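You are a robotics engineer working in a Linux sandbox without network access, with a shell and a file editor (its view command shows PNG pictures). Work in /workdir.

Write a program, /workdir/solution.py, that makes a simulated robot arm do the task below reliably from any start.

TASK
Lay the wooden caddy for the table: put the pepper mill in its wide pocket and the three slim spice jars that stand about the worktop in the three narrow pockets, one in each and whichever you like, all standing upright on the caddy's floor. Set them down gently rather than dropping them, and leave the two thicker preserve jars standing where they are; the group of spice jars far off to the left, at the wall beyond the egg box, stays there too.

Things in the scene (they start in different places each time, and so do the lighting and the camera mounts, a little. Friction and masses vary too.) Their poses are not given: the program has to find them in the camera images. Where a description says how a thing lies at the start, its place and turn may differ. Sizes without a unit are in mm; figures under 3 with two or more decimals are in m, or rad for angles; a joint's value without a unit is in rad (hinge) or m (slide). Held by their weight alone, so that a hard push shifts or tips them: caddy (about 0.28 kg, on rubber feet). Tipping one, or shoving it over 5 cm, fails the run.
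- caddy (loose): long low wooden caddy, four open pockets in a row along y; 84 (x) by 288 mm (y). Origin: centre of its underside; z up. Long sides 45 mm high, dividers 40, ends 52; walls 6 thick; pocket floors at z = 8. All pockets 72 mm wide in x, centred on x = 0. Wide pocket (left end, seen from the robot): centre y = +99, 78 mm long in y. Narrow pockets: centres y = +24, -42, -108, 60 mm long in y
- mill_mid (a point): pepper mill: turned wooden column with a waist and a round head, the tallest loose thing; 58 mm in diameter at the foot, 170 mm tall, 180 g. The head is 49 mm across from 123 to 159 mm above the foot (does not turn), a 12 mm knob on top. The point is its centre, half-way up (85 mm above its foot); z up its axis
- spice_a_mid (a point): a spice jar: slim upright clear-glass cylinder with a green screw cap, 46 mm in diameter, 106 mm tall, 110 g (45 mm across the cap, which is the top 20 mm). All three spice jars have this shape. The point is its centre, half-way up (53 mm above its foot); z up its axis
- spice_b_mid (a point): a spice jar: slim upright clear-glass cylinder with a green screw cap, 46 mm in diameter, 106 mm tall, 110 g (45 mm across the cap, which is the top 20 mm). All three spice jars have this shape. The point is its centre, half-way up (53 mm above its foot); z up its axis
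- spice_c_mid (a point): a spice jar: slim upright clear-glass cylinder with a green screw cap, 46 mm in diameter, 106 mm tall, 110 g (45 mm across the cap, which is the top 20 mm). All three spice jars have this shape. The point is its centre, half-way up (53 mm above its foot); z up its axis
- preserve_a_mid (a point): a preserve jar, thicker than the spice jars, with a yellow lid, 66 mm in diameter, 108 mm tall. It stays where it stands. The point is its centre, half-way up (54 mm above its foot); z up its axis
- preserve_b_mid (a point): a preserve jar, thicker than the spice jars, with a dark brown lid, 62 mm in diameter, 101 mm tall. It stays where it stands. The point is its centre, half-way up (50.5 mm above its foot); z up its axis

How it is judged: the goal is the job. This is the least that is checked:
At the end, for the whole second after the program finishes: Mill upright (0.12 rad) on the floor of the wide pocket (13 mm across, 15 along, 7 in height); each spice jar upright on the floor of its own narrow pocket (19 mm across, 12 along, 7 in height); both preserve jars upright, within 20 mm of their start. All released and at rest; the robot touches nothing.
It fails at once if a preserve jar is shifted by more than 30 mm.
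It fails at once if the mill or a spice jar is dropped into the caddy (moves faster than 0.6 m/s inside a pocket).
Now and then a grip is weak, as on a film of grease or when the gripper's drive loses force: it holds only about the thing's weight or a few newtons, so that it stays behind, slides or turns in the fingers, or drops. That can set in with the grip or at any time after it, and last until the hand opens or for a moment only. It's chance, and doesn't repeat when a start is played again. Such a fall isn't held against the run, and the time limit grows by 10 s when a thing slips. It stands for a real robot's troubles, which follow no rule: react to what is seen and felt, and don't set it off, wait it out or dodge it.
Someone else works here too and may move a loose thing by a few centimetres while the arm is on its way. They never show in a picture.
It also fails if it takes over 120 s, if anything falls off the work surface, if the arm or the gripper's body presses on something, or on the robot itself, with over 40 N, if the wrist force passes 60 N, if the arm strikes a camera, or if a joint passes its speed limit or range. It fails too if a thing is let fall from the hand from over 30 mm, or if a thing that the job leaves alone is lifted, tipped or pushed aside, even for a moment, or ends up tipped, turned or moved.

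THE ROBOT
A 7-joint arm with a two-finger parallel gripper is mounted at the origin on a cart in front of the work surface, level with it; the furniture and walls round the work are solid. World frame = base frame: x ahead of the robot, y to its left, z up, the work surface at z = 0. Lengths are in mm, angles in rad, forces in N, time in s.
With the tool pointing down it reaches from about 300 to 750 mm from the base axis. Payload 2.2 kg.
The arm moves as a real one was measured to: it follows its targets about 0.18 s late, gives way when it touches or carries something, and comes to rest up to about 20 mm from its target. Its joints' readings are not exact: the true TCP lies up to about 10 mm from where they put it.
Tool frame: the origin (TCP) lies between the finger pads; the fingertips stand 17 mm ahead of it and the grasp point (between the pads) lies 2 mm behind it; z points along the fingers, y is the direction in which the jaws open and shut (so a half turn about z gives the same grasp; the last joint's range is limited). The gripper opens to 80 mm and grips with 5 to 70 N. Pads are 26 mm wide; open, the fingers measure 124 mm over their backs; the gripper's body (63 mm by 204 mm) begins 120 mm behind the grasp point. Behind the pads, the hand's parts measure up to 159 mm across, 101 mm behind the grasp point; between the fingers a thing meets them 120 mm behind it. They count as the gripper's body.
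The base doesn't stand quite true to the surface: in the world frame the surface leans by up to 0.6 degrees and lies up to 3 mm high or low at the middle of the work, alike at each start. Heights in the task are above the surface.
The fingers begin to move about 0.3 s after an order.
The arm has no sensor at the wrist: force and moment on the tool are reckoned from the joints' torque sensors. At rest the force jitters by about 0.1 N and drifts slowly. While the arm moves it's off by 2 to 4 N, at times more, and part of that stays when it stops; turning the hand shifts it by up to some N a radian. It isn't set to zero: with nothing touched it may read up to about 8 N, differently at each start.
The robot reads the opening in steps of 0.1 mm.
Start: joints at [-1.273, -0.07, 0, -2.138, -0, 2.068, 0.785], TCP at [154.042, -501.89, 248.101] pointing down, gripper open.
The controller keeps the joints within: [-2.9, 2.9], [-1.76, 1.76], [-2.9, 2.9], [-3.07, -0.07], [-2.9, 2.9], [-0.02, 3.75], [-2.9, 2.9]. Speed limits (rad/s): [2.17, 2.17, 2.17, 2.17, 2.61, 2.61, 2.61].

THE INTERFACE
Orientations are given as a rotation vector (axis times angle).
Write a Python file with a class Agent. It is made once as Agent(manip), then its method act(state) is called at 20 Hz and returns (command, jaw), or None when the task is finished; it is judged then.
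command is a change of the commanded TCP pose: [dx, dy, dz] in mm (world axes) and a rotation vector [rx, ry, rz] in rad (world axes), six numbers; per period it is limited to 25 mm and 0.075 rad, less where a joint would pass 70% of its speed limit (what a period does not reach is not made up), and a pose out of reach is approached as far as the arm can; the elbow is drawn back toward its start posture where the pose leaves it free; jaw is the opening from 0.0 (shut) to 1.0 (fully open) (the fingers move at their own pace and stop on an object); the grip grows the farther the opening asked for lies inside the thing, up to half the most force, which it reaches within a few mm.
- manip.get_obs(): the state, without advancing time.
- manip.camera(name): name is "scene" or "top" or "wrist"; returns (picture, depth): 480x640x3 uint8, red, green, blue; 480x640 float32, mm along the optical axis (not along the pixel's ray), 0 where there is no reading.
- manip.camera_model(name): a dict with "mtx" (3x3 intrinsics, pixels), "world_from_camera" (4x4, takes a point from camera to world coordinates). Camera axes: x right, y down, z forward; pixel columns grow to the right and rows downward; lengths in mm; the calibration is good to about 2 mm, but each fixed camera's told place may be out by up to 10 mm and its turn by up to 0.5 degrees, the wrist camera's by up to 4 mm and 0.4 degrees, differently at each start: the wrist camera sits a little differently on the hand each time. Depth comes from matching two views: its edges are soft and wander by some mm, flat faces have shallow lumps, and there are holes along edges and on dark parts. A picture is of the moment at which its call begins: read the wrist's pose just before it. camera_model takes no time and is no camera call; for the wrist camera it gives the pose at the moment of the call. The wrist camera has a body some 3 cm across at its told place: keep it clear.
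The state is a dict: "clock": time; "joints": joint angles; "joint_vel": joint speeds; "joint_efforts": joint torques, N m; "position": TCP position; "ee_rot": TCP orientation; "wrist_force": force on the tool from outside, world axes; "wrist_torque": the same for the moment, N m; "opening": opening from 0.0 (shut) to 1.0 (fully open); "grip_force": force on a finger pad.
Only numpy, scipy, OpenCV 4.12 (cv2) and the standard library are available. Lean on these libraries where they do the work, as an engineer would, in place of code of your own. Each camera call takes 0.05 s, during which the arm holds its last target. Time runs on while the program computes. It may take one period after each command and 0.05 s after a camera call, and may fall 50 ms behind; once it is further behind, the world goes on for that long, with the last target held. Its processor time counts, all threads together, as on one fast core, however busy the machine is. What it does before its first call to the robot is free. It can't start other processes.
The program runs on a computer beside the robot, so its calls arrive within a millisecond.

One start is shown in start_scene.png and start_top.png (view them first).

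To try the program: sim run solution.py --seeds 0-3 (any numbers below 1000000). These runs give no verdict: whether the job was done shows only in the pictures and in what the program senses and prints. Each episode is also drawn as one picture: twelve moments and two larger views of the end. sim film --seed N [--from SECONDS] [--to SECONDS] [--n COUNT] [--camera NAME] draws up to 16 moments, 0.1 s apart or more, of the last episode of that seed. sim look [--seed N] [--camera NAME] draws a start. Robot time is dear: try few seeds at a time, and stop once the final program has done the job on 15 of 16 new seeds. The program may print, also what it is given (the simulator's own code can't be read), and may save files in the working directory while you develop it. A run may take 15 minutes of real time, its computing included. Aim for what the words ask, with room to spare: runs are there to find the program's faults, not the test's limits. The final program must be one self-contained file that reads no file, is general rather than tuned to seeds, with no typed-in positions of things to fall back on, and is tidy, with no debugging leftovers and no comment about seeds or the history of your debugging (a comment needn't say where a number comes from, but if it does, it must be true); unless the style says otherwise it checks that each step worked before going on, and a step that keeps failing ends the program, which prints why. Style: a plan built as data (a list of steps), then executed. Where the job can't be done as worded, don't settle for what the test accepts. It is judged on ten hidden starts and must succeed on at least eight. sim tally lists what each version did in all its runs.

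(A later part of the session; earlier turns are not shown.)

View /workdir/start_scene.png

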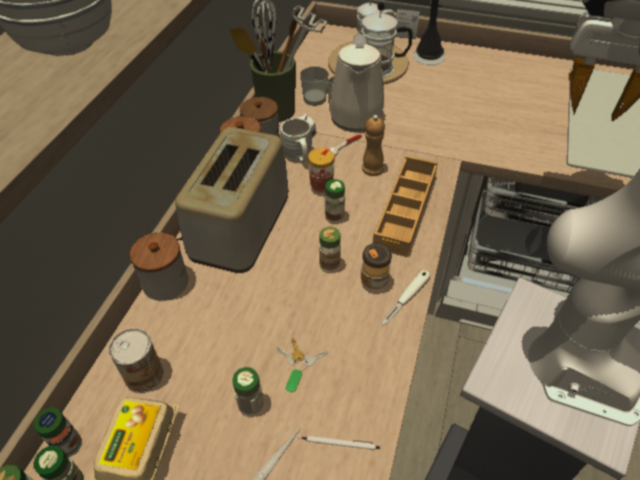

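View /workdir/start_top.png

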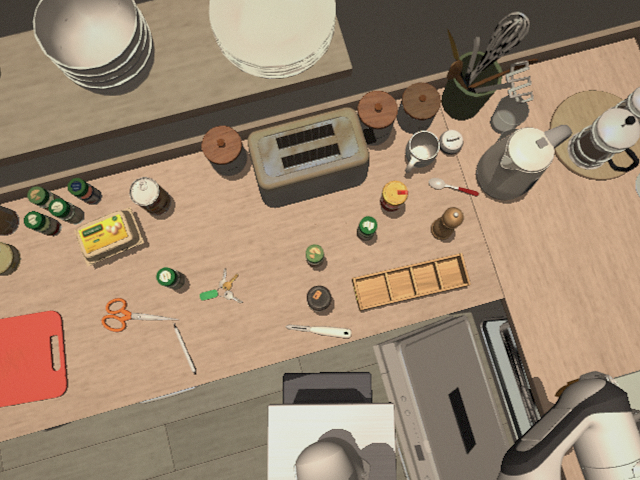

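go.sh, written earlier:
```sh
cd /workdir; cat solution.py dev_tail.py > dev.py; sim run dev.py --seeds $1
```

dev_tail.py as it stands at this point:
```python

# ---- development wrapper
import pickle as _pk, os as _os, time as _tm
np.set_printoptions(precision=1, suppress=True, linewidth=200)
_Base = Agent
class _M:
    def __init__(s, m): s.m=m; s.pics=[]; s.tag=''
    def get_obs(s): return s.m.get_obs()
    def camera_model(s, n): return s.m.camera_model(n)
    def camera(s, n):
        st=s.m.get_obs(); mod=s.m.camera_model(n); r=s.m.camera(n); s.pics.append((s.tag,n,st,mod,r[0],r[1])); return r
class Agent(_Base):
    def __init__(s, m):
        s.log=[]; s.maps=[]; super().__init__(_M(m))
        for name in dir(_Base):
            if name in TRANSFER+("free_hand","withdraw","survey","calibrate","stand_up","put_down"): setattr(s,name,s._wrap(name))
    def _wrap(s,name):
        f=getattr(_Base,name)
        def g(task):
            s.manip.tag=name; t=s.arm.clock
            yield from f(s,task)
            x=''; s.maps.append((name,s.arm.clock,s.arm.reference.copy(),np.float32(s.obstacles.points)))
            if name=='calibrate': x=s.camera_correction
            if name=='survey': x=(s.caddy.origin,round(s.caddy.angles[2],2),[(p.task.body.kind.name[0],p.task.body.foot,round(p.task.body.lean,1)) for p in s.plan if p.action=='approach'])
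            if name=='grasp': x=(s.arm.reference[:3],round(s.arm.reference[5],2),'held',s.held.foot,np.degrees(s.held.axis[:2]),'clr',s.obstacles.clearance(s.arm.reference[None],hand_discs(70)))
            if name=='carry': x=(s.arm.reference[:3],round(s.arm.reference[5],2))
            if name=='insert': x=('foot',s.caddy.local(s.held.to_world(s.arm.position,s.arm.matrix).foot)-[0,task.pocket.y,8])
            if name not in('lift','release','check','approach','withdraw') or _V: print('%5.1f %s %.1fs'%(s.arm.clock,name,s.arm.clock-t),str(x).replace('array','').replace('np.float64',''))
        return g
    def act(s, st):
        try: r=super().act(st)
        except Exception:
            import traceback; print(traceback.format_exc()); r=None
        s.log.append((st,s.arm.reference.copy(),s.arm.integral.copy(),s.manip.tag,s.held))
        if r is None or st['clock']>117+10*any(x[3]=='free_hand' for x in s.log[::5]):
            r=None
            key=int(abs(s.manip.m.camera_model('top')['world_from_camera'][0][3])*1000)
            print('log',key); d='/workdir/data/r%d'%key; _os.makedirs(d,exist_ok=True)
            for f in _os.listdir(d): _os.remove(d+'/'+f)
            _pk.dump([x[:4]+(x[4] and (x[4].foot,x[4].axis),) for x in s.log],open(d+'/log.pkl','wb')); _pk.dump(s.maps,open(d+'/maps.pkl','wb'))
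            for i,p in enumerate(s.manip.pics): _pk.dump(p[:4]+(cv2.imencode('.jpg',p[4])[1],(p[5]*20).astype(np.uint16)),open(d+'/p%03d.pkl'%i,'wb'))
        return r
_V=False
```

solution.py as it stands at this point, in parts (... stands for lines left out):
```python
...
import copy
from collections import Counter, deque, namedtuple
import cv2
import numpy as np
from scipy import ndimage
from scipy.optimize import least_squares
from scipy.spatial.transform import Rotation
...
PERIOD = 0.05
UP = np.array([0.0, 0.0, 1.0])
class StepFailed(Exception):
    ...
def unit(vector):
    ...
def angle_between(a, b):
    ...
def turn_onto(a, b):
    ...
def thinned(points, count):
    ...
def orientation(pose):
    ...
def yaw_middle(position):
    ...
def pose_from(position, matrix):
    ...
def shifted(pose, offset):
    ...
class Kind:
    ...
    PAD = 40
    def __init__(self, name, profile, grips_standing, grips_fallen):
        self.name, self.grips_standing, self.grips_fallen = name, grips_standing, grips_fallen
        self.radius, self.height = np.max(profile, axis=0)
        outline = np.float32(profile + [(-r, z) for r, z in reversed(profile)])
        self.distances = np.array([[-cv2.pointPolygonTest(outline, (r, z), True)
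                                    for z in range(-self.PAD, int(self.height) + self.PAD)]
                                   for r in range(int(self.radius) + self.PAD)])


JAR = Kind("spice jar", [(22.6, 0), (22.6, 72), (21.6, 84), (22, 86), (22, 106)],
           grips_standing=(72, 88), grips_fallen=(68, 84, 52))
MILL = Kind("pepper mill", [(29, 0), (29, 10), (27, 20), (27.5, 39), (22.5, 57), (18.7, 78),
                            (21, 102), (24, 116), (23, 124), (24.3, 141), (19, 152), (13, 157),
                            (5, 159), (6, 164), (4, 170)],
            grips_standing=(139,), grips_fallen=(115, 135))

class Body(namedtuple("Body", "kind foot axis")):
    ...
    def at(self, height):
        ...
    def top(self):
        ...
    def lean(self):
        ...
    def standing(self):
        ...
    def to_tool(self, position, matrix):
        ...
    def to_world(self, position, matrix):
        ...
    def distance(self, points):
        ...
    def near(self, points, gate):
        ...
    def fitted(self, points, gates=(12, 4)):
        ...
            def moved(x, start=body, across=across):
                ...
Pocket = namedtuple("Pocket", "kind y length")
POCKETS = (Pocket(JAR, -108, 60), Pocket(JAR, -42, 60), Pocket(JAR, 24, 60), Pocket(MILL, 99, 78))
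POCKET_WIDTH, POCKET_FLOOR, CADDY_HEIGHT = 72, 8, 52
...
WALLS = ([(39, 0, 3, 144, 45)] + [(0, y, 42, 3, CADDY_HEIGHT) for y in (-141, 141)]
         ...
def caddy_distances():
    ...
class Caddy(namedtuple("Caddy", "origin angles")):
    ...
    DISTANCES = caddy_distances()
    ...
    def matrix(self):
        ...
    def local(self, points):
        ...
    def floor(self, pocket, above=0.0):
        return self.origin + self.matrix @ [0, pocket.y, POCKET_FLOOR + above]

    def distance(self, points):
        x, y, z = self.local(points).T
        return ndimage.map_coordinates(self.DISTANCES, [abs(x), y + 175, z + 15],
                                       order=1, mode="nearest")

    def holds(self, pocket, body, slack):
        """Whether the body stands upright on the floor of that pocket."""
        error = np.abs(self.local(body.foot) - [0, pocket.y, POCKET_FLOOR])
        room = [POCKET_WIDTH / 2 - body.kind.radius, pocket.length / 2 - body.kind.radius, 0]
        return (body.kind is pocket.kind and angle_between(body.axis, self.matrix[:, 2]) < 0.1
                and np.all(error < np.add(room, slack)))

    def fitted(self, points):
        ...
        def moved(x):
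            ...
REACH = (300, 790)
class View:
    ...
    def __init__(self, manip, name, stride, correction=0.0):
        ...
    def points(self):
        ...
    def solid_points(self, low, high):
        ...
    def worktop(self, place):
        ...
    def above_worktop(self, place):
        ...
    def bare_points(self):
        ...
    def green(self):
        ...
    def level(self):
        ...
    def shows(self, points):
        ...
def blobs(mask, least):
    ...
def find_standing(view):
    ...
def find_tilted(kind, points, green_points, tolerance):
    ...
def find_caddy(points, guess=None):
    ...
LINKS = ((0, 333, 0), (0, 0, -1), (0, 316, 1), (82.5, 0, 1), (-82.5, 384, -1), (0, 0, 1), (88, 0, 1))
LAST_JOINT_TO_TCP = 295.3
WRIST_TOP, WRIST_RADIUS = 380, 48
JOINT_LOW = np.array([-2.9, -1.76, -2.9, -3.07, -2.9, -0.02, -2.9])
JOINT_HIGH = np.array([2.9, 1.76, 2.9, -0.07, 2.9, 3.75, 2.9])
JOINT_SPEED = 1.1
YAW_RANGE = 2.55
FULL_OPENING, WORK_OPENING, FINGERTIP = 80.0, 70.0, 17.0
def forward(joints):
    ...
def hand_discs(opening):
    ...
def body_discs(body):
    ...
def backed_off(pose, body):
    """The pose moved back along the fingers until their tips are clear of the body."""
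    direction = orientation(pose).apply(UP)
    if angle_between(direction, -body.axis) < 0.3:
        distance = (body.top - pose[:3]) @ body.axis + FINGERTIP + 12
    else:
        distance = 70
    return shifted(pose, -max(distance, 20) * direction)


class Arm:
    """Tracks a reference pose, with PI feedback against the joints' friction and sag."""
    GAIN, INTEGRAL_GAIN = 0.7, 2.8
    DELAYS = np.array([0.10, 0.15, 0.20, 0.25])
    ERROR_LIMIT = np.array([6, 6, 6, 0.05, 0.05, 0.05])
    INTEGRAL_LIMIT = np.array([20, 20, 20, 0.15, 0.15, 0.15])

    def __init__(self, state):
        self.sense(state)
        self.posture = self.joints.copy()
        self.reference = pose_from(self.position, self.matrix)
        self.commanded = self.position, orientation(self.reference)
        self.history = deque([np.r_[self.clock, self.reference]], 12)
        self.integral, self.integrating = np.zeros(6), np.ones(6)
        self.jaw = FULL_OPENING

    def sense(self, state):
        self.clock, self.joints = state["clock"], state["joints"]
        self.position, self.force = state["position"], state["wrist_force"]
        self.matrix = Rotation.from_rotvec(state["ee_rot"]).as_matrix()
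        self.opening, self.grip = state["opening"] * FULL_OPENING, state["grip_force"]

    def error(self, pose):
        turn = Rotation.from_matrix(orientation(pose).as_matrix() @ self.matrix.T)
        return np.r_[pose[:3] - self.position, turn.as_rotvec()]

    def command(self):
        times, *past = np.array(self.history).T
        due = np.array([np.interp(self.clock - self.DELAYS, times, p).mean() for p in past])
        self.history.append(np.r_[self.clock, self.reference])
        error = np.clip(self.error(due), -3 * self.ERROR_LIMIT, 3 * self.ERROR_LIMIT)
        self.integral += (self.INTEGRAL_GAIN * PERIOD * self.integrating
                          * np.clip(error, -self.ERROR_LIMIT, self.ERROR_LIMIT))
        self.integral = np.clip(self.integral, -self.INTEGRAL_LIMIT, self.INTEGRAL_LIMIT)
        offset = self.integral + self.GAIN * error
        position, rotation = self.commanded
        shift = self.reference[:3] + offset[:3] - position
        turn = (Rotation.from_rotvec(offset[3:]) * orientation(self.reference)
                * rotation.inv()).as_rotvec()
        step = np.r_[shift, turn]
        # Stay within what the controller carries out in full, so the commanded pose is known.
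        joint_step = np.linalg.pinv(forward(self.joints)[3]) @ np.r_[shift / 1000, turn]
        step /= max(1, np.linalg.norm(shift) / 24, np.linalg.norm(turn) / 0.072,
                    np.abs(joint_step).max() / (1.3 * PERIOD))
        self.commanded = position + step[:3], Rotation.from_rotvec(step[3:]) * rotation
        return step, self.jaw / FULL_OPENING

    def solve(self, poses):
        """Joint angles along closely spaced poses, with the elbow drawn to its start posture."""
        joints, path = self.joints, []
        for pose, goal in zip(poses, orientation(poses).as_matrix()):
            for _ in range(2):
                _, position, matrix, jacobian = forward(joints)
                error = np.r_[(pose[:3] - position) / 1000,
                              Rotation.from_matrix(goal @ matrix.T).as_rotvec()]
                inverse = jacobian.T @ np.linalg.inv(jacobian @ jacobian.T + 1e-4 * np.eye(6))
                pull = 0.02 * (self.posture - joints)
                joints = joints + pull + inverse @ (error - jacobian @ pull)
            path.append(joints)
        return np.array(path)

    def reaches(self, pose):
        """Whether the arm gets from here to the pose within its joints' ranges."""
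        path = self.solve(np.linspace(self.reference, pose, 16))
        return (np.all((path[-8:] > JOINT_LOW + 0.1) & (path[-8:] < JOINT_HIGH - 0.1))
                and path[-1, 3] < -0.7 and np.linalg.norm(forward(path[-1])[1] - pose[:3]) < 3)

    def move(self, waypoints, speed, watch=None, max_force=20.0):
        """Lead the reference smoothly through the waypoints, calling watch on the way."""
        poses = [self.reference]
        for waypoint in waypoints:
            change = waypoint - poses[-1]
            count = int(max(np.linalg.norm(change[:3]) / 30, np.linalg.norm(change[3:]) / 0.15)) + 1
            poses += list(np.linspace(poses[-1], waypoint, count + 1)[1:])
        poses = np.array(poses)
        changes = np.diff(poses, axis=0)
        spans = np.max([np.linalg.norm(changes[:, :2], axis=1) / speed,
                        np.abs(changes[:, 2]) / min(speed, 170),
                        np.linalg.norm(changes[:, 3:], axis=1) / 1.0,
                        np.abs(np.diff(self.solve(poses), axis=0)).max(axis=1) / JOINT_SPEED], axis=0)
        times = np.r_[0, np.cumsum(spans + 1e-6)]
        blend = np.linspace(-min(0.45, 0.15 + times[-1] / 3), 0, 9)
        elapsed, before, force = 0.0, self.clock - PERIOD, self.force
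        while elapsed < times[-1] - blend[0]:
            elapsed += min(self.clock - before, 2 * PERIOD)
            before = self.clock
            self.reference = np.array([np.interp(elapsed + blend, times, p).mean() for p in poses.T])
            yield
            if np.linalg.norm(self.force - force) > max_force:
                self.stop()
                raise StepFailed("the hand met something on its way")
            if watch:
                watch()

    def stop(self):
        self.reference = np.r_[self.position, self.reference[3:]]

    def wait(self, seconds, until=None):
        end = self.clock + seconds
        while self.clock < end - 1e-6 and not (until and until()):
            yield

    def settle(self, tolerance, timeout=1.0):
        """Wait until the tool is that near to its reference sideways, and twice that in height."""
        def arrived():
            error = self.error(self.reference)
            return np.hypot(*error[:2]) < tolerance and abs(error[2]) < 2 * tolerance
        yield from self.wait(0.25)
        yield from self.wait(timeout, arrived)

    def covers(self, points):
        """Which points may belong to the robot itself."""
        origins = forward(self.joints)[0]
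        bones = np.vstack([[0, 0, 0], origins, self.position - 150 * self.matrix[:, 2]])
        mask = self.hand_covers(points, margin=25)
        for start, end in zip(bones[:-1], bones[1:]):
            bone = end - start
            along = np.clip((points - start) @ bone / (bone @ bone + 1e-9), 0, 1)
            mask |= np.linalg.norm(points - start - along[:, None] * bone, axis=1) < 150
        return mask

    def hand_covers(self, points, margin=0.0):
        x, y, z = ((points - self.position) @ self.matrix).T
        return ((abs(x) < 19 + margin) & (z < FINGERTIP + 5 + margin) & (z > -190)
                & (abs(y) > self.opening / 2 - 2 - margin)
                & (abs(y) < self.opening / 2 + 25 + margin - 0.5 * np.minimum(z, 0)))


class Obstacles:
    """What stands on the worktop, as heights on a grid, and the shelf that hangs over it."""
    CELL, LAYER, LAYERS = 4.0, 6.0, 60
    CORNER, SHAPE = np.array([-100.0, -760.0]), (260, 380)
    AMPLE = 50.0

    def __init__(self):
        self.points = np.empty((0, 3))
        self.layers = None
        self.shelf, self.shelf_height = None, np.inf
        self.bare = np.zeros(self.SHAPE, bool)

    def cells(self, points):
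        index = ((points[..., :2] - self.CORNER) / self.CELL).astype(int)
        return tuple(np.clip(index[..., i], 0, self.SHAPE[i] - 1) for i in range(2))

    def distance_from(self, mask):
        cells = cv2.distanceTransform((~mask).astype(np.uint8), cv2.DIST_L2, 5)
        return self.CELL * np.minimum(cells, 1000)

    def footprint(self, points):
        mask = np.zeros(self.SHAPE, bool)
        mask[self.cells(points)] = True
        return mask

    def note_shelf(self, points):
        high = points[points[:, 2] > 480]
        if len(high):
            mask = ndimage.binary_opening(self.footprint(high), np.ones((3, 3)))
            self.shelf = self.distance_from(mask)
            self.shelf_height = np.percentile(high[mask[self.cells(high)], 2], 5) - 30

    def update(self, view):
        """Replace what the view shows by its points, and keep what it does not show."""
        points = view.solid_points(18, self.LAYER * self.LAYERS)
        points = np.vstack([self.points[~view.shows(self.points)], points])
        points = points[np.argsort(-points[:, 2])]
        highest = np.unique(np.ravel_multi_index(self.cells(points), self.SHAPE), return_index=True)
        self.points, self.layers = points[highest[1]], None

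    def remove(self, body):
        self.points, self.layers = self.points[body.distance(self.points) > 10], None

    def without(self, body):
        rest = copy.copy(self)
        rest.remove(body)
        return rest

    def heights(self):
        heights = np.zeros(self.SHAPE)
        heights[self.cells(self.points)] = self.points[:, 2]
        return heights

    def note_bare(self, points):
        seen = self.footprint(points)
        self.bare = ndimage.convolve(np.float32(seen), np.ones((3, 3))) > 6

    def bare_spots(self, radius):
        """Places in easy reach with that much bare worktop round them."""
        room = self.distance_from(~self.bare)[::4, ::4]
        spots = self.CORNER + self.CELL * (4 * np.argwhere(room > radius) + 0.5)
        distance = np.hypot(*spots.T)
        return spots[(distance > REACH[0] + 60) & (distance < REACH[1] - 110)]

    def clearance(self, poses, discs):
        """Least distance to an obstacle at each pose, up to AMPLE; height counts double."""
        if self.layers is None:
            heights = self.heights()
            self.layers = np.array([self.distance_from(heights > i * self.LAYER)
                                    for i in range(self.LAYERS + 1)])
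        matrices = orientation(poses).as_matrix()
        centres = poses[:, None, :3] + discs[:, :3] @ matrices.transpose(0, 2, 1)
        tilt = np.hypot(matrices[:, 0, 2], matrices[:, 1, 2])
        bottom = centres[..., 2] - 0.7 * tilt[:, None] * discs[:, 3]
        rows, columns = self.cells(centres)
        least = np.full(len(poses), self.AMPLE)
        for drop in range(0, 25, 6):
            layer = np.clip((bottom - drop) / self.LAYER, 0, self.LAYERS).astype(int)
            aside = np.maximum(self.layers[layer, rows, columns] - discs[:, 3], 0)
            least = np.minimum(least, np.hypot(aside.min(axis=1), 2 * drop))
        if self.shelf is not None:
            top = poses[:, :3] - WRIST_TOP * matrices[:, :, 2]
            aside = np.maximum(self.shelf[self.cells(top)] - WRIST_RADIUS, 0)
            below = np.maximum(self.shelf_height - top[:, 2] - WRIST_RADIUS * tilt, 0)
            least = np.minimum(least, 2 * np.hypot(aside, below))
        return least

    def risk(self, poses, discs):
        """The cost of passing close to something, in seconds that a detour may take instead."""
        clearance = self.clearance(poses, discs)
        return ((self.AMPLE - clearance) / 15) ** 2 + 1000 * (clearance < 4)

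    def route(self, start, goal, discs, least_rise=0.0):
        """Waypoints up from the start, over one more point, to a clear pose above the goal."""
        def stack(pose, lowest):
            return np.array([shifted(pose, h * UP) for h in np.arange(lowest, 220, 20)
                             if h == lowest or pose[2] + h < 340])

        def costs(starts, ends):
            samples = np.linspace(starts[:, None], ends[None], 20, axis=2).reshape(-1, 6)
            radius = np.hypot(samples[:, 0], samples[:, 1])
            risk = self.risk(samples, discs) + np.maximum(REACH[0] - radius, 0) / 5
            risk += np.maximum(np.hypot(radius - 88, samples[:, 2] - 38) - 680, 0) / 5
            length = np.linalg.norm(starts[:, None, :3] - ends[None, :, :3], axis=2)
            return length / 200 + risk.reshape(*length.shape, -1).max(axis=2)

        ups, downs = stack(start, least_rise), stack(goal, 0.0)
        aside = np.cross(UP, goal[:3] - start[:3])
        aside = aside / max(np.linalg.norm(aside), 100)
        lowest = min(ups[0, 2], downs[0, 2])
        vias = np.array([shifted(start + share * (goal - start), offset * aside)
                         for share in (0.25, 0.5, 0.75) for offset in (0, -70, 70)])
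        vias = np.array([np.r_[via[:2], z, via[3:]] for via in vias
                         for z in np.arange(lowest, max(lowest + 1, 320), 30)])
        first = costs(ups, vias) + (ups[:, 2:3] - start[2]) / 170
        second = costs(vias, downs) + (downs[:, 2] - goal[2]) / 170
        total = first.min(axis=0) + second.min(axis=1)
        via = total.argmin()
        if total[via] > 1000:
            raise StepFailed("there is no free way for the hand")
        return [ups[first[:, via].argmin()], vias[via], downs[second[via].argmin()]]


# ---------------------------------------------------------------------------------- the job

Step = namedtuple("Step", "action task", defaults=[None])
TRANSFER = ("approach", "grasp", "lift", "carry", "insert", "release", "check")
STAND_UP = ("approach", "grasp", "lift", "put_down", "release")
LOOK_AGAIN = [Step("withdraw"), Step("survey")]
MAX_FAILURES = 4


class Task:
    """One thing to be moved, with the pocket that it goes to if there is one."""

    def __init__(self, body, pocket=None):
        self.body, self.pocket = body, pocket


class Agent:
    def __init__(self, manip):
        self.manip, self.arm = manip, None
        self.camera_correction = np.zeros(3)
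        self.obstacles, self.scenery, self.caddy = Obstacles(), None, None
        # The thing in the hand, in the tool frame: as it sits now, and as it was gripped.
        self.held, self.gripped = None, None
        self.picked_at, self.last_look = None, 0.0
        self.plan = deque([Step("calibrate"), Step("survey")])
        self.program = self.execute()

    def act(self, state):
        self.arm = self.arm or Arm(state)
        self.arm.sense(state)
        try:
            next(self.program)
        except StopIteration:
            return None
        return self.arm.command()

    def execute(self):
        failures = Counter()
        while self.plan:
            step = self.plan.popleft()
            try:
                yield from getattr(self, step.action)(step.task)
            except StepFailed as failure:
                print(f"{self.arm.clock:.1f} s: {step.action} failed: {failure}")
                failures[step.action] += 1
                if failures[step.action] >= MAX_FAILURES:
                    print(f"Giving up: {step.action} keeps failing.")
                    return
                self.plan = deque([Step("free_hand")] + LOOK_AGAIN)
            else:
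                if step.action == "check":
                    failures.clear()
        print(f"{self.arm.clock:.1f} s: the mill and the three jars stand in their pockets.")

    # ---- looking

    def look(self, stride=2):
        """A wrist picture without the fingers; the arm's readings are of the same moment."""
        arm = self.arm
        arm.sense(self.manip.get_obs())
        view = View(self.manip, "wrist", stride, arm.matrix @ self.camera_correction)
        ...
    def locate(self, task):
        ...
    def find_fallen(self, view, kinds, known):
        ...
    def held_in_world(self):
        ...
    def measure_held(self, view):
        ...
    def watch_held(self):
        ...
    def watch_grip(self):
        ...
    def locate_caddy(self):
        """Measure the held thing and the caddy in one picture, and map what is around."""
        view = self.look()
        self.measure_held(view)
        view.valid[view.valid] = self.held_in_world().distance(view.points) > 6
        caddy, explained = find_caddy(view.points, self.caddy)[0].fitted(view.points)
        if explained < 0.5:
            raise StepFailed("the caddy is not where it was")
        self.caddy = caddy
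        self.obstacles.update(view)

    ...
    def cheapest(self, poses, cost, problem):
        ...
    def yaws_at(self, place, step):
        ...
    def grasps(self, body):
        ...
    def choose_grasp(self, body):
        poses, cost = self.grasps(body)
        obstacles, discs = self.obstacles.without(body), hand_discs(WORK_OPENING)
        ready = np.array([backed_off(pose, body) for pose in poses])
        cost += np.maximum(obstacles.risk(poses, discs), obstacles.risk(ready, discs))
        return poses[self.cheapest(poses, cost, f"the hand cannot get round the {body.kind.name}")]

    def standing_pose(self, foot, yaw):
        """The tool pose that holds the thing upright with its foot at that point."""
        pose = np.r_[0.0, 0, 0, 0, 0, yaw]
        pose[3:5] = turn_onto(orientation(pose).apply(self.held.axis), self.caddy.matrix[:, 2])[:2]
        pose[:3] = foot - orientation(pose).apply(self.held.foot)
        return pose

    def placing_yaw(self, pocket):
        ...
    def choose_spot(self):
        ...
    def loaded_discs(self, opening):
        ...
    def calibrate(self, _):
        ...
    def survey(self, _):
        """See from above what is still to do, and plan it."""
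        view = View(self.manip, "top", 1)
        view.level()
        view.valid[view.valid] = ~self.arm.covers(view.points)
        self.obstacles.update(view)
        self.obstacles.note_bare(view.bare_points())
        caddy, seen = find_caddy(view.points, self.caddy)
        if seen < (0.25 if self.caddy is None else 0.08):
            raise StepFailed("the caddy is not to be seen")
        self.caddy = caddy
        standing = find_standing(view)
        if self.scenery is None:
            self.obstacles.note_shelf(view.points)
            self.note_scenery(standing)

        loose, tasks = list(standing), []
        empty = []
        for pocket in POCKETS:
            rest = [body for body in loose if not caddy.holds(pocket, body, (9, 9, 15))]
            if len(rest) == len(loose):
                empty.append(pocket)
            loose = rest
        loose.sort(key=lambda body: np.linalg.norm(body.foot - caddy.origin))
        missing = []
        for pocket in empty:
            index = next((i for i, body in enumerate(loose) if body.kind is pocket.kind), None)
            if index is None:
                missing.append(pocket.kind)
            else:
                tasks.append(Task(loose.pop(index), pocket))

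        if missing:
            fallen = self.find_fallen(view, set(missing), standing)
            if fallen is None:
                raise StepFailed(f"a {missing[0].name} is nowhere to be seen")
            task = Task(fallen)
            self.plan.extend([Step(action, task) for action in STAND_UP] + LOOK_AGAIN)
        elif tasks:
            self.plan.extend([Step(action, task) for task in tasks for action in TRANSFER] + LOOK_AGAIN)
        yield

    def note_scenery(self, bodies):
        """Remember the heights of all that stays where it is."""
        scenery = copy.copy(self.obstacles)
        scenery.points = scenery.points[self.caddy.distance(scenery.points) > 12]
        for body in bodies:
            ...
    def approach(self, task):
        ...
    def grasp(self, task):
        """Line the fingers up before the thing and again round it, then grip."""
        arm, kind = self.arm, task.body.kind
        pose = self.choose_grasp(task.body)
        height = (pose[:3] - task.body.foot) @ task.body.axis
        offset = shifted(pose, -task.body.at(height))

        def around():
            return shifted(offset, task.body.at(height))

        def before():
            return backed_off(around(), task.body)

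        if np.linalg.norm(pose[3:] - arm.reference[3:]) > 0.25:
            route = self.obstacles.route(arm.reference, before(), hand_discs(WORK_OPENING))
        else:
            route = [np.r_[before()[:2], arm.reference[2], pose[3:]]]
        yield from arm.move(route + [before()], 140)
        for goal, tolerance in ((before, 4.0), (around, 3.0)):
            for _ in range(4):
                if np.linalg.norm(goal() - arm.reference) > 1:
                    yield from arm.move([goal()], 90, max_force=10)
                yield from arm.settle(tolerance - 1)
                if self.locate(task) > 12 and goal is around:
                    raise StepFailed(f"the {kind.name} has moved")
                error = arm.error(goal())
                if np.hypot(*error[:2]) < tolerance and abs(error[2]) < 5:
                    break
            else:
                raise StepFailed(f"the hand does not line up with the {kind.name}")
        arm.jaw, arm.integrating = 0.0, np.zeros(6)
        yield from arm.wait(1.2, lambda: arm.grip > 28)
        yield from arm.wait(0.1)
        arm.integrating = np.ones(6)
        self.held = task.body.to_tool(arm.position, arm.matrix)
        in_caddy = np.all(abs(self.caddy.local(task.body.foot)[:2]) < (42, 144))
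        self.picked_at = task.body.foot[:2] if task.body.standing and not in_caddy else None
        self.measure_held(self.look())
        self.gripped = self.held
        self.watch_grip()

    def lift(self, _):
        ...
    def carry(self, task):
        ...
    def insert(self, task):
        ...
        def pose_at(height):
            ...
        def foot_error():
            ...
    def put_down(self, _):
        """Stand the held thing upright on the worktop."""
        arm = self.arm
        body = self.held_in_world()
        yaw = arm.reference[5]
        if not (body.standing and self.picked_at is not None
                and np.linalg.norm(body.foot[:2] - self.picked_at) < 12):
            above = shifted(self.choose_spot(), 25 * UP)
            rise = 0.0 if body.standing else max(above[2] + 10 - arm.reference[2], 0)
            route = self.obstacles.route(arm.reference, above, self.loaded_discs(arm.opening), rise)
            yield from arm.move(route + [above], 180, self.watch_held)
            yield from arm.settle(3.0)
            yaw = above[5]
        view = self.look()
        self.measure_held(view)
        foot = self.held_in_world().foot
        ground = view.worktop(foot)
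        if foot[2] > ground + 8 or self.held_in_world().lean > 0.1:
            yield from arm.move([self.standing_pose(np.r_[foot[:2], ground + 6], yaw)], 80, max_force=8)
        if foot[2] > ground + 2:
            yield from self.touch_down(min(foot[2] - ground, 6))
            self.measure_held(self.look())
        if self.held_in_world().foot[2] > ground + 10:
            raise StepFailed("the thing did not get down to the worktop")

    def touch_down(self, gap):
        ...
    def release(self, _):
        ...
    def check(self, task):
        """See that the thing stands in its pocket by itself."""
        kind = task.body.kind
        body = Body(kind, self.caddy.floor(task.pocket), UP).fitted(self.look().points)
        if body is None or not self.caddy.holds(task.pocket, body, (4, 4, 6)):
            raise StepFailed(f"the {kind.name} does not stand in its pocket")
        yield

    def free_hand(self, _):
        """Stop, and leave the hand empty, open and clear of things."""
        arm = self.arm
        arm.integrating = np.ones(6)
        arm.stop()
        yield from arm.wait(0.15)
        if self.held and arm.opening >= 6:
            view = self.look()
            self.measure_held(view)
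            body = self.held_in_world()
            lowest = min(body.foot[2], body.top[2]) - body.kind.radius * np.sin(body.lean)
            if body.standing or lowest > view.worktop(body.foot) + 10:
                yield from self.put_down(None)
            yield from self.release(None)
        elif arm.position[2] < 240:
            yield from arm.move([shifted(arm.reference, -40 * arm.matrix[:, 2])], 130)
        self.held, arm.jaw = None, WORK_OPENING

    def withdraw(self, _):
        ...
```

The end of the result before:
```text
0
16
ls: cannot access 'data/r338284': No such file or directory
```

```bash
cd /workdir; python3 - <<'E'
s=open('solution.py').read()
def rep(a,b):
    global s
    assert s.count(a)==1,(s.count(a),a)
    s=s.replace(a,b)
def between(a,b,new):
    global s
    i=s.index(a);j=s.index(b,i) if b else len(s)
    s=s[:i]+new+s[j:]
rep('''    ERROR_LIMIT = np.array([6, 6, 6, 0.05, 0.05, 0.05])
    INTEGRAL_LIMIT = np.array([20, 20, 20, 0.15, 0.15, 0.15])
''','''    SMALL_ERROR = np.array([6, 6, 6, 0.05, 0.05, 0.05])
''')
between("        error = np.clip(self.error(due)","        position, rotation = self.commanded",'''        error = self.error(due)
        # Small errors are friction; what lies far beyond is motion the controller left out.
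        friction = np.clip(error, -self.SMALL_ERROR, self.SMALL_ERROR)
        moderate = np.clip(error, -3 * self.SMALL_ERROR, 3 * self.SMALL_ERROR)
        rate = friction + np.clip(error - moderate, -5 * self.SMALL_ERROR, 5 * self.SMALL_ERROR)
        if np.linalg.norm(self.force) > 20 and rate[:3] @ self.force < 0:
            rate = np.zeros(6)
        self.integral += self.INTEGRAL_GAIN * PERIOD * self.integrating * rate
        offset = self.integral + self.GAIN * moderate
''')
rep("grips_fallen=(68, 84, 52)","grips_fallen=(68, 84, 52, 40)")
rep("grips_fallen=(115, 135)","grips_fallen=(115, 135, 80, 45)")
rep('''                self.plan = deque([Step("free_hand")] + LOOK_AGAIN)
            else:''','''                self.plan = deque(self.recovery(step))
            else:''')
rep('''    # ---- looking
''','''    def recovery(self, failed):
        """The new plan after a failed step: grip afresh if the thing is still in hand."""
        task = failed.task
        if self.held and failed.action in TRANSFER[:-2] and task.pocket:
            later = [step for step in self.plan if step.task is not task]
            return ([Step("free_hand", task)] + [Step(action, task) for action in TRANSFER] + later)
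        return [Step("free_hand")] + LOOK_AGAIN

    # ---- looking
''')
rep('''    def free_hand(self, _):''','''    def free_hand(self, task):''')
rep('''                yield from self.put_down(None)
            yield from self.release(None)
''','''                yield from self.put_down(None)
            if task:
                task.body = self.held_in_world()
            yield from self.release(None)
''')
rep('''        self.held, arm.jaw = None, WORK_OPENING

''','''        self.held, arm.jaw = None, WORK_OPENING

''')
between("        if self.held and arm.opening >= 6:","            view = self.look()\n            self.measure_held(view)\n            body","        if self.held:\n")
rep('''        if missing:
            fallen = self.find_fallen(view, set(missing), standing)
            if fallen is None:
                raise StepFailed(f"a {missing[0].name} is nowhere to be seen")
            task = Task(fallen)
            self.plan.extend([Step(action, task) for action in STAND_UP] + LOOK_AGAIN)
        elif tasks:
            self.plan.extend([Step(action, task) for task in tasks for action in TRANSFER] + LOOK_AGAIN)
        yield
''','''        steps = [Step(action, task) for task in tasks for action in TRANSFER]
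        if missing:
            fallen = self.find_fallen(view, set(missing), standing)
            if fallen is None:
                raise StepFailed(f"a {missing[0].name} is nowhere to be seen")
            # A fallen thing comes first, unless moving the others may give the hand more room.
            if not tasks or caddy.covers(fallen.foot, 30) or self.has_room(fallen):
                task = Task(fallen)
                steps = [Step(action, task) for action in STAND_UP]
        if steps:
            self.plan.extend(steps + LOOK_AGAIN)
        yield
''')
rep('''    def holds(self, pocket''','''    def covers(self, point, margin=0.0):
        return np.all(abs(self.local(point)[:2]) < np.add((42, 144), margin))

    def holds(self, pocket''')
rep('''        in_caddy = np.all(abs(self.caddy.local(task.body.foot)[:2]) < (42, 144))
        self.picked_at = task.body.foot[:2] if task.body.standing and not in_caddy else None
''','''        on_worktop = task.body.standing and not self.caddy.covers(task.body.foot)
        self.picked_at = task.body.foot[:2] if on_worktop else None
''')
rep('''    def standing_pose(self''','''    def has_room(self, body):
        try:
            self.choose_grasp(body)
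        except StepFailed:
            return False
        return True

    def standing_pose(self''')
open('solution.py','w').write(s)
s=open('dev_tail.py').read()
rep("st['clock']>117+10*any(x[3]=='free_hand' for x in s.log[::5])","st['clock']>118")
open('dev_tail.py','w').write(s)
E
cat > rp.py <<'E'
import pickle,glob,time,numpy as np,cv2
from solution import *
np.set_printoptions(precision=2,suppress=True,linewidth=200)
def load(key):
    out=[]
    for f in sorted(glob.glob('data/r%s/p*.pkl'%key)):
        tag,n,st,m,im,dp=pickle.load(open(f,'rb'));out.append((tag,n,st,m,cv2.imdecode(im,1),np.float32(dp)/20))
    return out
class M:
    def set(s,p): s.p=p;return s
    def get_obs(s): return s.p[2]
    def camera_model(s,n): return s.p[3]
    def camera(s,n): return s.p[4:]
E
cat > t11.py <<'E'
from rp import *
P=load(327843);m=M();a=Agent(m);m.set(P[0]);a.arm=Arm(P[0][2]);list(a.calibrate(None))
for p in [p for p in P if p[1]=='top'][:2]:
    m.set(p);a.arm.sense(p[2]);a.arm.reference=pose_from(a.arm.position,a.arm.matrix);a.plan.clear();list(a.survey(None))
b=a.plan[0].task.body;print(b[1:]);poses,c=a.grasps(b);o=a.obstacles.without(b);d=hand_discs(70)
for p,k in zip(poses,c): print(p,'%.1f'%k,o.clearance(np.array([p,backed_off(p,b)]),d),a.arm.reaches(p))
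E
python3 t11.py
```

```text
(array([617.19, 305.14,  28.27]), array([-0.17, -0.98, -0.03]))
[597.09 191.98  32.36   0.3   -0.05   1.39] -2.4 [0. 0.] True
[597.09 191.98  32.36   0.3   -0.05  -1.75] 0.8 [0. 0.] True
[597.09 191.98  32.36   0.51  -0.09   1.39] -4.1 [0. 0.] True
[597.09 191.98  32.36   0.51  -0.09  -1.75] -0.9 [0. 0.] True
[597.09 191.98  32.36   0.74  -0.13   1.39] -6.0 [0. 4.] True
[597.09 191.98  32.36   0.74  -0.13  -1.75] -2.8 [0. 4.] True
[593.59 172.3   31.69   0.3   -0.05   1.39] -1.9 [0. 0.] True
[593.59 172.3   31.69   0.3   -0.05  -1.75] 1.3 [0. 0.] True
[593.59 172.3   31.69   0.51  -0.09   1.39] -3.6 [0.   1.58] True
[593.59 172.3   31.69   0.51  -0.09  -1.75] -0.4 [0.   1.58] True
[593.59 172.3   31.69   0.74  -0.13   1.39] -5.5 [ 0.   11.94] True
[593.59 172.3   31.69   0.74  -0.13  -1.75] -2.3 [ 0.   11.94] True
[603.2  226.42  33.55   0.3   -0.05   1.39] -1.4 [0. 0.] True
[603.2  226.42  33.55   0.3   -0.05  -1.75] 1.8 [0. 0.] True
[603.2  226.42  33.55   0.51  -0.09   1.39] -3.1 [0. 0.] True
[603.2  226.42  33.55   0.51  -0.09  -1.75] 0.1 [0. 0.] True
[603.2  226.42  33.55   0.74  -0.13   1.39] -5.0 [0. 0.] True
[603.2  226.42  33.55   0.74  -0.13  -1.75] -1.8 [0. 0.] True
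[609.32 260.86  34.74   0.3   -0.05   1.39] -0.9 [11.94 14.35] True
[609.32 260.86  34.74   0.3   -0.05  -1.75] 2.3 [11.94 14.35] True
[609.32 260.86  34.74   0.51  -0.09   1.39] -2.6 [0. 0.] True
[609.32 260.86  34.74   0.51  -0.09  -1.75] 0.6 [0. 0.] True
[609.32 260.86  34.74   0.74  -0.13   1.39] -4.5 [0. 0.] True
[609.32 260.86  34.74   0.74  -0.13  -1.75] -1.3 [0. 0.] True
```

```bash
cd /workdir; rm -rf data/r*; sed -i "s/if name not in('lift','release','check','approach','withdraw') or _V/if name not in('lift','release','check','approach','withdraw','carry','calibrate') or _V/" dev_tail.py; bash go.sh 13-19 | grep -v drawn;  bash go.sh 39
```

```text
seed 13: ran (64.41 s, 1.86 s of it while the program computed)
  peaks (forces smoothed over 0.04 s; joint_speed as a share of its limit): {'wrist_N': 4.7, 'joint_speed': 0.62}; upsets: ['caddy was moved 32 mm at 1.7 s']
  printed:
      0.5 survey 0.4s (([ 466. , -174. ,   -1.5]), (-0.1), [('s', ([ 631. , -115.5,    1.1]), (0.0)), ('s', ([ 658.5, -285.8,    3. ]), (0.0)), ('s', ([608.5, 398.4,   0.3]), (0.0)), ('p', ([478.1,  42.7,   2.5]), (0.0))])
      6.0 grasp 3.0s (([ 627.5, -125.9,   78.7]), (0.0), 'held', ([-0.8,  1.6, 70.2]), ([-0.8, -1.1]), 'clr', ([48.2]))
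     13.4 insert 3.2s ('foot', ([ 1.3, -0.2,  0.1]))
     20.4 grasp 3.4s (([ 654.4, -292.5,   80.1]), (0.83), 'held', ([ 0.5,  0.4, 70. ]), ([ 0.7, -0.4]), 'clr', ([44.9]))
     28.6 insert 4.9s ('foot', ([0.4, 0.2, 0. ]))
     36.6 grasp 3.2s (([606.2, 392.4,  76.8]), (0.92), 'held', ([ 0.6,  1.4, 70.8]), ([-0.9, -0.8]), 'clr', ([50.]))
     45.0 insert 4.0s ('foot', ([ 1.2,  0.2, -0. ]))
     51.7 grasp 3.4s (([481.2,  33.8, 144.6]), (1.48), 'held', ([ -3.2,   3.2, 136.6]), ([ 2.4, -1.3]), 'clr', ([43.4]))
     58.9 insert 4.8s ('foot', ([-1.3, -0.1,  0.9]))
    60.7 s: check failed: the pepper mill does not stand in its pocket
     61.4 free_hand 0.8s 
     62.9 survey 0.3s (([ 446.8, -202.1,   -2.5]), (-0.09), [])
    62.9 s: the mill and the three jars stand in their pockets.
    log 348931
seed 14: ran (62.92 s, 1.92 s of it while the program computed)
  peaks (forces smoothed over 0.04 s; joint_speed as a share of its limit): {'wrist_N': 4.81, 'joint_speed': 0.63}
  printed:
      0.5 survey 0.4s (([ 523. , -246. ,   -1.1]), (0.16), [('s', ([ 644.5, -279.5,    0.4]), (0.0)), ('s', ([535.1, -17.6,  -0.8]), (0.0)), ('s', ([438.3,  17. ,   0.6]), (0.0)), ('p', ([505.8, 377.3,  -1.8]), (0.0))])
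      7.5 grasp 3.9s (([ 655.5, -297.7,   95. ]), (1.56), 'held', ([ 0.1,  0.5, 86.5]), ([ 1.1, -0.5]), 'clr', ([50.]))
     13.9 insert 3.7s ('foot', ([-0.7, -0.4,  0.1]))
     20.6 grasp 3.2s (([544.2, -33. ,  76.3]), (2.22), 'held', ([ 1.2, -1.1, 70.5]), ([0.8, 0.8]), 'clr', ([44.7]))
     28.0 insert 4.4s ('foot', ([-0.6,  0.4, -0.1]))
     35.3 grasp 3.7s (([447.4,   2.6,  76.1]), (2.02), 'held', ([ 1.2, -0.8, 70.7]), ([0.9, 0.2]), 'clr', ([50.]))
     42.0 insert 4.0s ('foot', ([ 1.7, -0.3,  0.3]))
     50.0 grasp 3.5s (([519.5, 371.1, 142.8]), (1.75), 'held', ([  0.9,  -2.3, 136. ]), ([0.6, 0.9]), 'clr', ([50.]))
     57.8 insert 3.9s ('foot', ([-0.1,  0.9,  0.8]))
     61.4 survey 0.3s (([ 525. , -248.1,   -2.1]), (0.18), [])
    61.4 s: the mill and the three jars stand in their pockets.
    log 324326
seed 15: ran (67.53 s, 1.97 s of it while the program computed)
  peaks (forces smoothed over 0.04 s; joint_speed as a share of its limit): {'wrist_N': 5.21, 'joint_speed': 0.67}
  printed:
      0.5 survey 0.4s (([544. , 261. ,  -1.4]), (-0.21), [('s', ([619.9, -74.8,  -2.2]), (0.0)), ('s', ([ 507.8, -110.2,    2.3]), (0.0)), ('s', ([ 618.4, -343.9,    1.5]), (0.0)), ('p', ([487.5,  19.2,  -1.5]), (0.0))])
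      6.8 grasp 3.7s (([628.1, -83.8,  78.7]), (0.8), 'held', ([ 1.3,  0.3, 69.1]), ([ 0.4, -0.2]), 'clr', ([36.4]))
     13.2 insert 2.9s ('foot', ([0.8, 0.3, 0.3]))
     21.7 grasp 4.2s (([ 518.8, -122.6,   78.6]), (2.52), 'held', ([ 0.8, -0.1, 70.9]), ([0.9, 0.2]), 'clr', ([50.]))
     29.4 insert 4.2s ('foot', ([ 1. , -0.1,  0.3]))
     38.0 grasp 4.1s (([ 624.7, -357.7,   80.9]), (1.76), 'held', ([-0.9, -0.6, 70.1]), ([2.1, 0.5]), 'clr', ([49.4]))
     47.1 insert 4.4s ('foot', ([0.4, 0.3, 0.4]))
     54.2 grasp 3.4s (([493.8,   7.9, 145.2]), (1.4), 'held', ([  1.4,  -1.1, 138.1]), ([0.4, 0.5]), 'clr', ([50.]))
     61.8 insert 4.0s ('foot', ([0.5, 0. , 1. ]))
     66.0 survey 0.3s (([544.7, 262.2,   0.6]), (-0.19), [])
    66.0 s: the mill and the three jars stand in their pockets.
    log 330872
seed 16: ran (69.89 s, 1.99 s of it while the program computed)
  peaks (forces smoothed over 0.04 s; joint_speed as a share of its limit): {'wrist_N': 4.36, 'joint_speed': 0.56}; upsets: ['caddy was moved 20 mm at 1.6 s']
  printed:
      0.5 survey 0.4s (([ 499. , -333. ,   -1.5]), (-0.05), [('s', ([ 618.2, -238.9,    3.1]), (0.0)), ('s', ([489.2,  -3.3,  -1.2]), (0.0)), ('s', ([488.9, 341.6,   0.5]), (0.0)), ('p', ([ 643.3, -131.7,    0.8]), (0.0))])
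      6.1 grasp 3.3s (([ 629.9, -233.6,   95.9]), (-1.08), 'held', ([ 1.3,  1.5, 86.4]), ([-1.5, -0.9]), 'clr', ([47.9]))
     14.8 insert 4.1s ('foot', ([-0. , -0.6,  0.2]))
     22.8 grasp 3.6s (([496.1,   1.1,  77.7]), (0.03), 'held', ([ 0.5,  1. , 70.9]), ([-1.1, -0.7]), 'clr', ([49.7]))
     33.0 insert 5.6s ('foot', ([0.5, 0.6, 0.1]))
     41.9 grasp 4.0s (([497.5, 350.6,  92.8]), (0.64), 'held', ([ 1.2,  1.2, 86.9]), ([-0.8, -0.8]), 'clr', ([25.8]))
     51.1 insert 4.3s ('foot', ([ 0.1,  0.4, -0. ]))
     57.8 grasp 3.6s (([ 657.3, -130.9,  146.1]), (1.03), 'held', ([ -0.9,   4.1, 136.8]), ([ 1. , -1.8]), 'clr', ([50.]))
     64.4 insert 4.4s ('foot', ([ 1.1, -0.2,  0.6]))
     68.3 survey 0.3s (([ 514.7, -336. ,   -2.3]), (-0.05), [])
    68.3 s: the mill and the three jars stand in their pockets.
    log 319889
seed 17: ran (70.5 s, 1.9 s of it while the program computed)
  peaks (forces smoothed over 0.04 s; joint_speed as a share of its limit): {'wrist_N': 5.66, 'joint_speed': 0.61}
  printed:
      0.5 survey 0.4s (([451. , 195. ,  -1.3]), (-0.05), [('s', ([ 470.3, -115.3,    1.9]), (0.0)), ('s', ([ 644.3, -168.5,    1.8]), (0.0)), ('s', ([ 609.4, -324.5,    2. ]), (0.0)), ('p', ([623.4, -83.5,   1. ]), (0.0))])
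      6.7 grasp 4.0s (([ 488.8, -125.4,   79.6]), (-1.12), 'held', ([-0.3,  0.7, 69.8]), ([-1.7, -0.2]), 'clr', ([48.7]))
     16.4 insert 4.6s ('foot', ([ 0.2,  0.1, -0.4]))
     24.0 grasp 3.9s (([ 658.2, -181.6,   96.4]), (1.86), 'held', ([ 0.2, -0.6, 86.7]), ([1.1, 0.6]), 'clr', ([42.7]))
     31.9 insert 3.6s ('foot', ([ 0.9,  0.1, -0. ]))
     39.6 grasp 3.7s (([ 622.4, -333.9,   81.4]), (-0.01), 'held', ([ 1.8,  1. , 69.1]), ([-0.7, -0.7]), 'clr', ([38.6]))
     48.1 insert 3.9s ('foot', ([ 0.4,  1. , -0.6]))
     56.2 grasp 3.9s (([643.2, -93. , 147.1]), (3.03), 'held', ([ -3.6,  -3.2, 136.3]), ([1.7, 1.3]), 'clr', ([33.8]))
     65.3 insert 4.8s ('foot', ([-0.6,  0. ,  0.1]))
     69.0 survey 0.3s (([449.5, 190. ,  -1.2]), (-0.1), [])
    69.0 s: the mill and the three jars stand in their pockets.
    log 343510
seed 18: ran (69.63 s, 2.03 s of it while the program computed)
  peaks (forces smoothed over 0.04 s; joint_speed as a share of its limit): {'wrist_N': 5.12, 'joint_speed': 0.62}; upsets: ['caddy was moved 35 mm at 2.0 s']
  printed:
      0.5 survey 0.4s (([ 478. , -240. ,   -1.4]), (-0.21), [('s', ([ 558. , -377.9,    0.3]), (0.0)), ('s', ([ 670.2, -230.7,    2. ]), (0.0)), ('s', ([457.8, 328.9,   0.8]), (0.0)), ('p', ([ 636.7, -131.9,   -0.8]), (0.0))])
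      5.8 grasp 3.3s (([ 556.5, -389.2,   97. ]), (-1.18), 'held', ([ 0.2,  1.8, 86.3]), ([-1.6, -1.2]), 'clr', ([37.1]))
     15.5 insert 4.3s ('foot', ([ 0.1, -0.3,  0.8]))
     22.1 grasp 3.5s (([ 671.1, -243.3,   79.5]), (1.18), 'held', ([ 1.4,  0. , 70.4]), ([ 0.7, -0.2]), 'clr', ([36.6]))
     28.5 insert 4.0s ('foot', ([ 0.9, -0.4,  0.6]))
     36.7 grasp 3.6s (([465.7, 321.4,  76.6]), (1.4), 'held', ([ 2.3,  0.1, 69.1]), ([-0.3, -0.3]), 'clr', ([50.]))
    36.8 s: lift failed: the grip on the spice jar has gone weak
     37.0 put_down 0.0s 
     38.8 free_hand 2.0s 
     43.0 grasp 3.5s (([466.9, 319.3,  76.7]), (1.4), 'held', ([ 1. ,  0.7, 70.9]), ([ 0. , -0.7]), 'clr', ([50.]))
     51.0 insert 3.9s ('foot', ([1. , 0.4, 0.7]))
     57.7 grasp 3.5s (([ 640.9, -145.5,  146.2]), (1.45), 'held', ([ -4.6,  -0.3, 136.4]), ([2.7, 0. ]), 'clr', ([50.]))
     64.5 insert 4.3s ('foot', ([-1.3, -0.2,  1.6]))
     68.2 survey 0.2s (([ 509.9, -221.3,   -2.3]), (-0.17), [])
    68.2 s: the mill and the three jars stand in their pockets.
    log 320920
seed 19: ran (61.17 s, 1.92 s of it while the program computed)
  peaks (forces smoothed over 0.04 s; joint_speed as a share of its limit): {'wrist_N': 5.29, 'joint_speed': 0.68}
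  printed:
      0.5 survey 0.4s (([ 469. , -189. ,   -1.4]), (-0.21), [('s', ([ 578.3, -269.2,   -1.1]), (0.0)), ('s', ([ 650.3, -227.2,    1. ]), (0.0)), ('s', ([574.8,  18.4,   2. ]), (0.0)), ('p', ([ 591.4, -152.2,   -2.1]), (0.0))])
      6.6 grasp 3.6s (([ 575.3, -285. ,   78.7]), (0.62), 'held', ([ 1.1,  1.3, 69.7]), ([-0., -1.]), 'clr', ([40.8]))
     13.7 insert 3.8s ('foot', ([ 0.8, -0.5, -0.7]))
     21.0 grasp 3.9s (([ 645.7, -245.2,   78.6]), (1.77), 'held', ([ 1.6, -0.4, 70.5]), ([1.2, 0.4]), 'clr', ([45.7]))
     27.9 insert 4.0s ('foot', ([ 0.6, -0.2, -0.6]))
     35.4 grasp 3.5s (([574.2,   9. ,  92.6]), (2.3), 'held', ([ 1.7,  1. , 86.2]), ([ 0.6, -0.5]), 'clr', ([38.6]))
     43.3 insert 4.8s ('foot', ([ 1.5,  0.2, -0.6]))
     49.4 grasp 3.0s (([ 589.7, -167.2,  145.2]), (1.28), 'held', ([  1.5,   2.6, 137.6]), ([-0. , -1.1]), 'clr', ([45.]))
     56.2 insert 4.0s ('foot', ([ 0.3,  0.1, -0.2]))
     59.7 survey 0.3s (([ 469.4, -191. ,   -3.1]), (-0.18), [])
    59.7 s: the mill and the three jars stand in their pockets.
    log 332349
7 run
seed 39: ran (65.82 s, 1.32 s of it while the program computed)
  peaks (forces smoothed over 0.04 s; joint_speed as a share of its limit): {'wrist_N': 4.67, 'joint_speed': 0.62}
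  printed:
      0.3 survey 0.2s (([ 511. , -267. ,   -1.2]), (-0.1), [('s', ([ 677.5, -158.2,    2.7]), (0.0)), ('s', ([477.2, -60.7,   1.1]), (0.0)), ('s', ([604.4,  10.1,   2.7]), (0.0)), ('p', ([508.7, 408.7,   0.2]), (0.0))])
      7.2 grasp 3.4s (([ 679.6, -160.2,   93.5]), (1.3), 'held', ([ 0.3, -0.3, 86.4]), ([0.9, 0.4]), 'clr', ([46.1]))
     13.8 insert 3.2s ('foot', ([-0.3, -0.1, -0.2]))
     21.3 grasp 4.0s (([483. , -56.6,  76. ]), (2.01), 'held', ([-1.7, -1.1, 70.6]), ([1.3, 0.6]), 'clr', ([47.4]))
     28.4 insert 4.2s ('foot', ([-0.3,  0.3, -0. ]))
     35.8 grasp 3.3s (([607.5,  11.1,  76. ]), (0.35), 'held', ([ 1. ,  1. , 71.3]), ([-0.5, -0.7]), 'clr', ([50.]))
     44.1 insert 4.8s ('foot', ([ 0.4,  1.1, -0.2]))
     52.1 grasp 3.4s (([515.1, 411.9, 142.4]), (1.76), 'held', ([ -1.2,   3.4, 135.8]), ([ 1.1, -1.6]), 'clr', ([50.]))
     60.6 insert 4.0s ('foot', ([-1. ,  0.5,  0.5]))
     64.3 survey 0.3s (([ 512.3, -267.8,   -2. ]), (-0.12), [])
    64.3 s: the mill and the three jars stand in their pockets.
    log 337151
seed 39 drawn, picture: /workdir/pics/film_57_39.png
1 run
```

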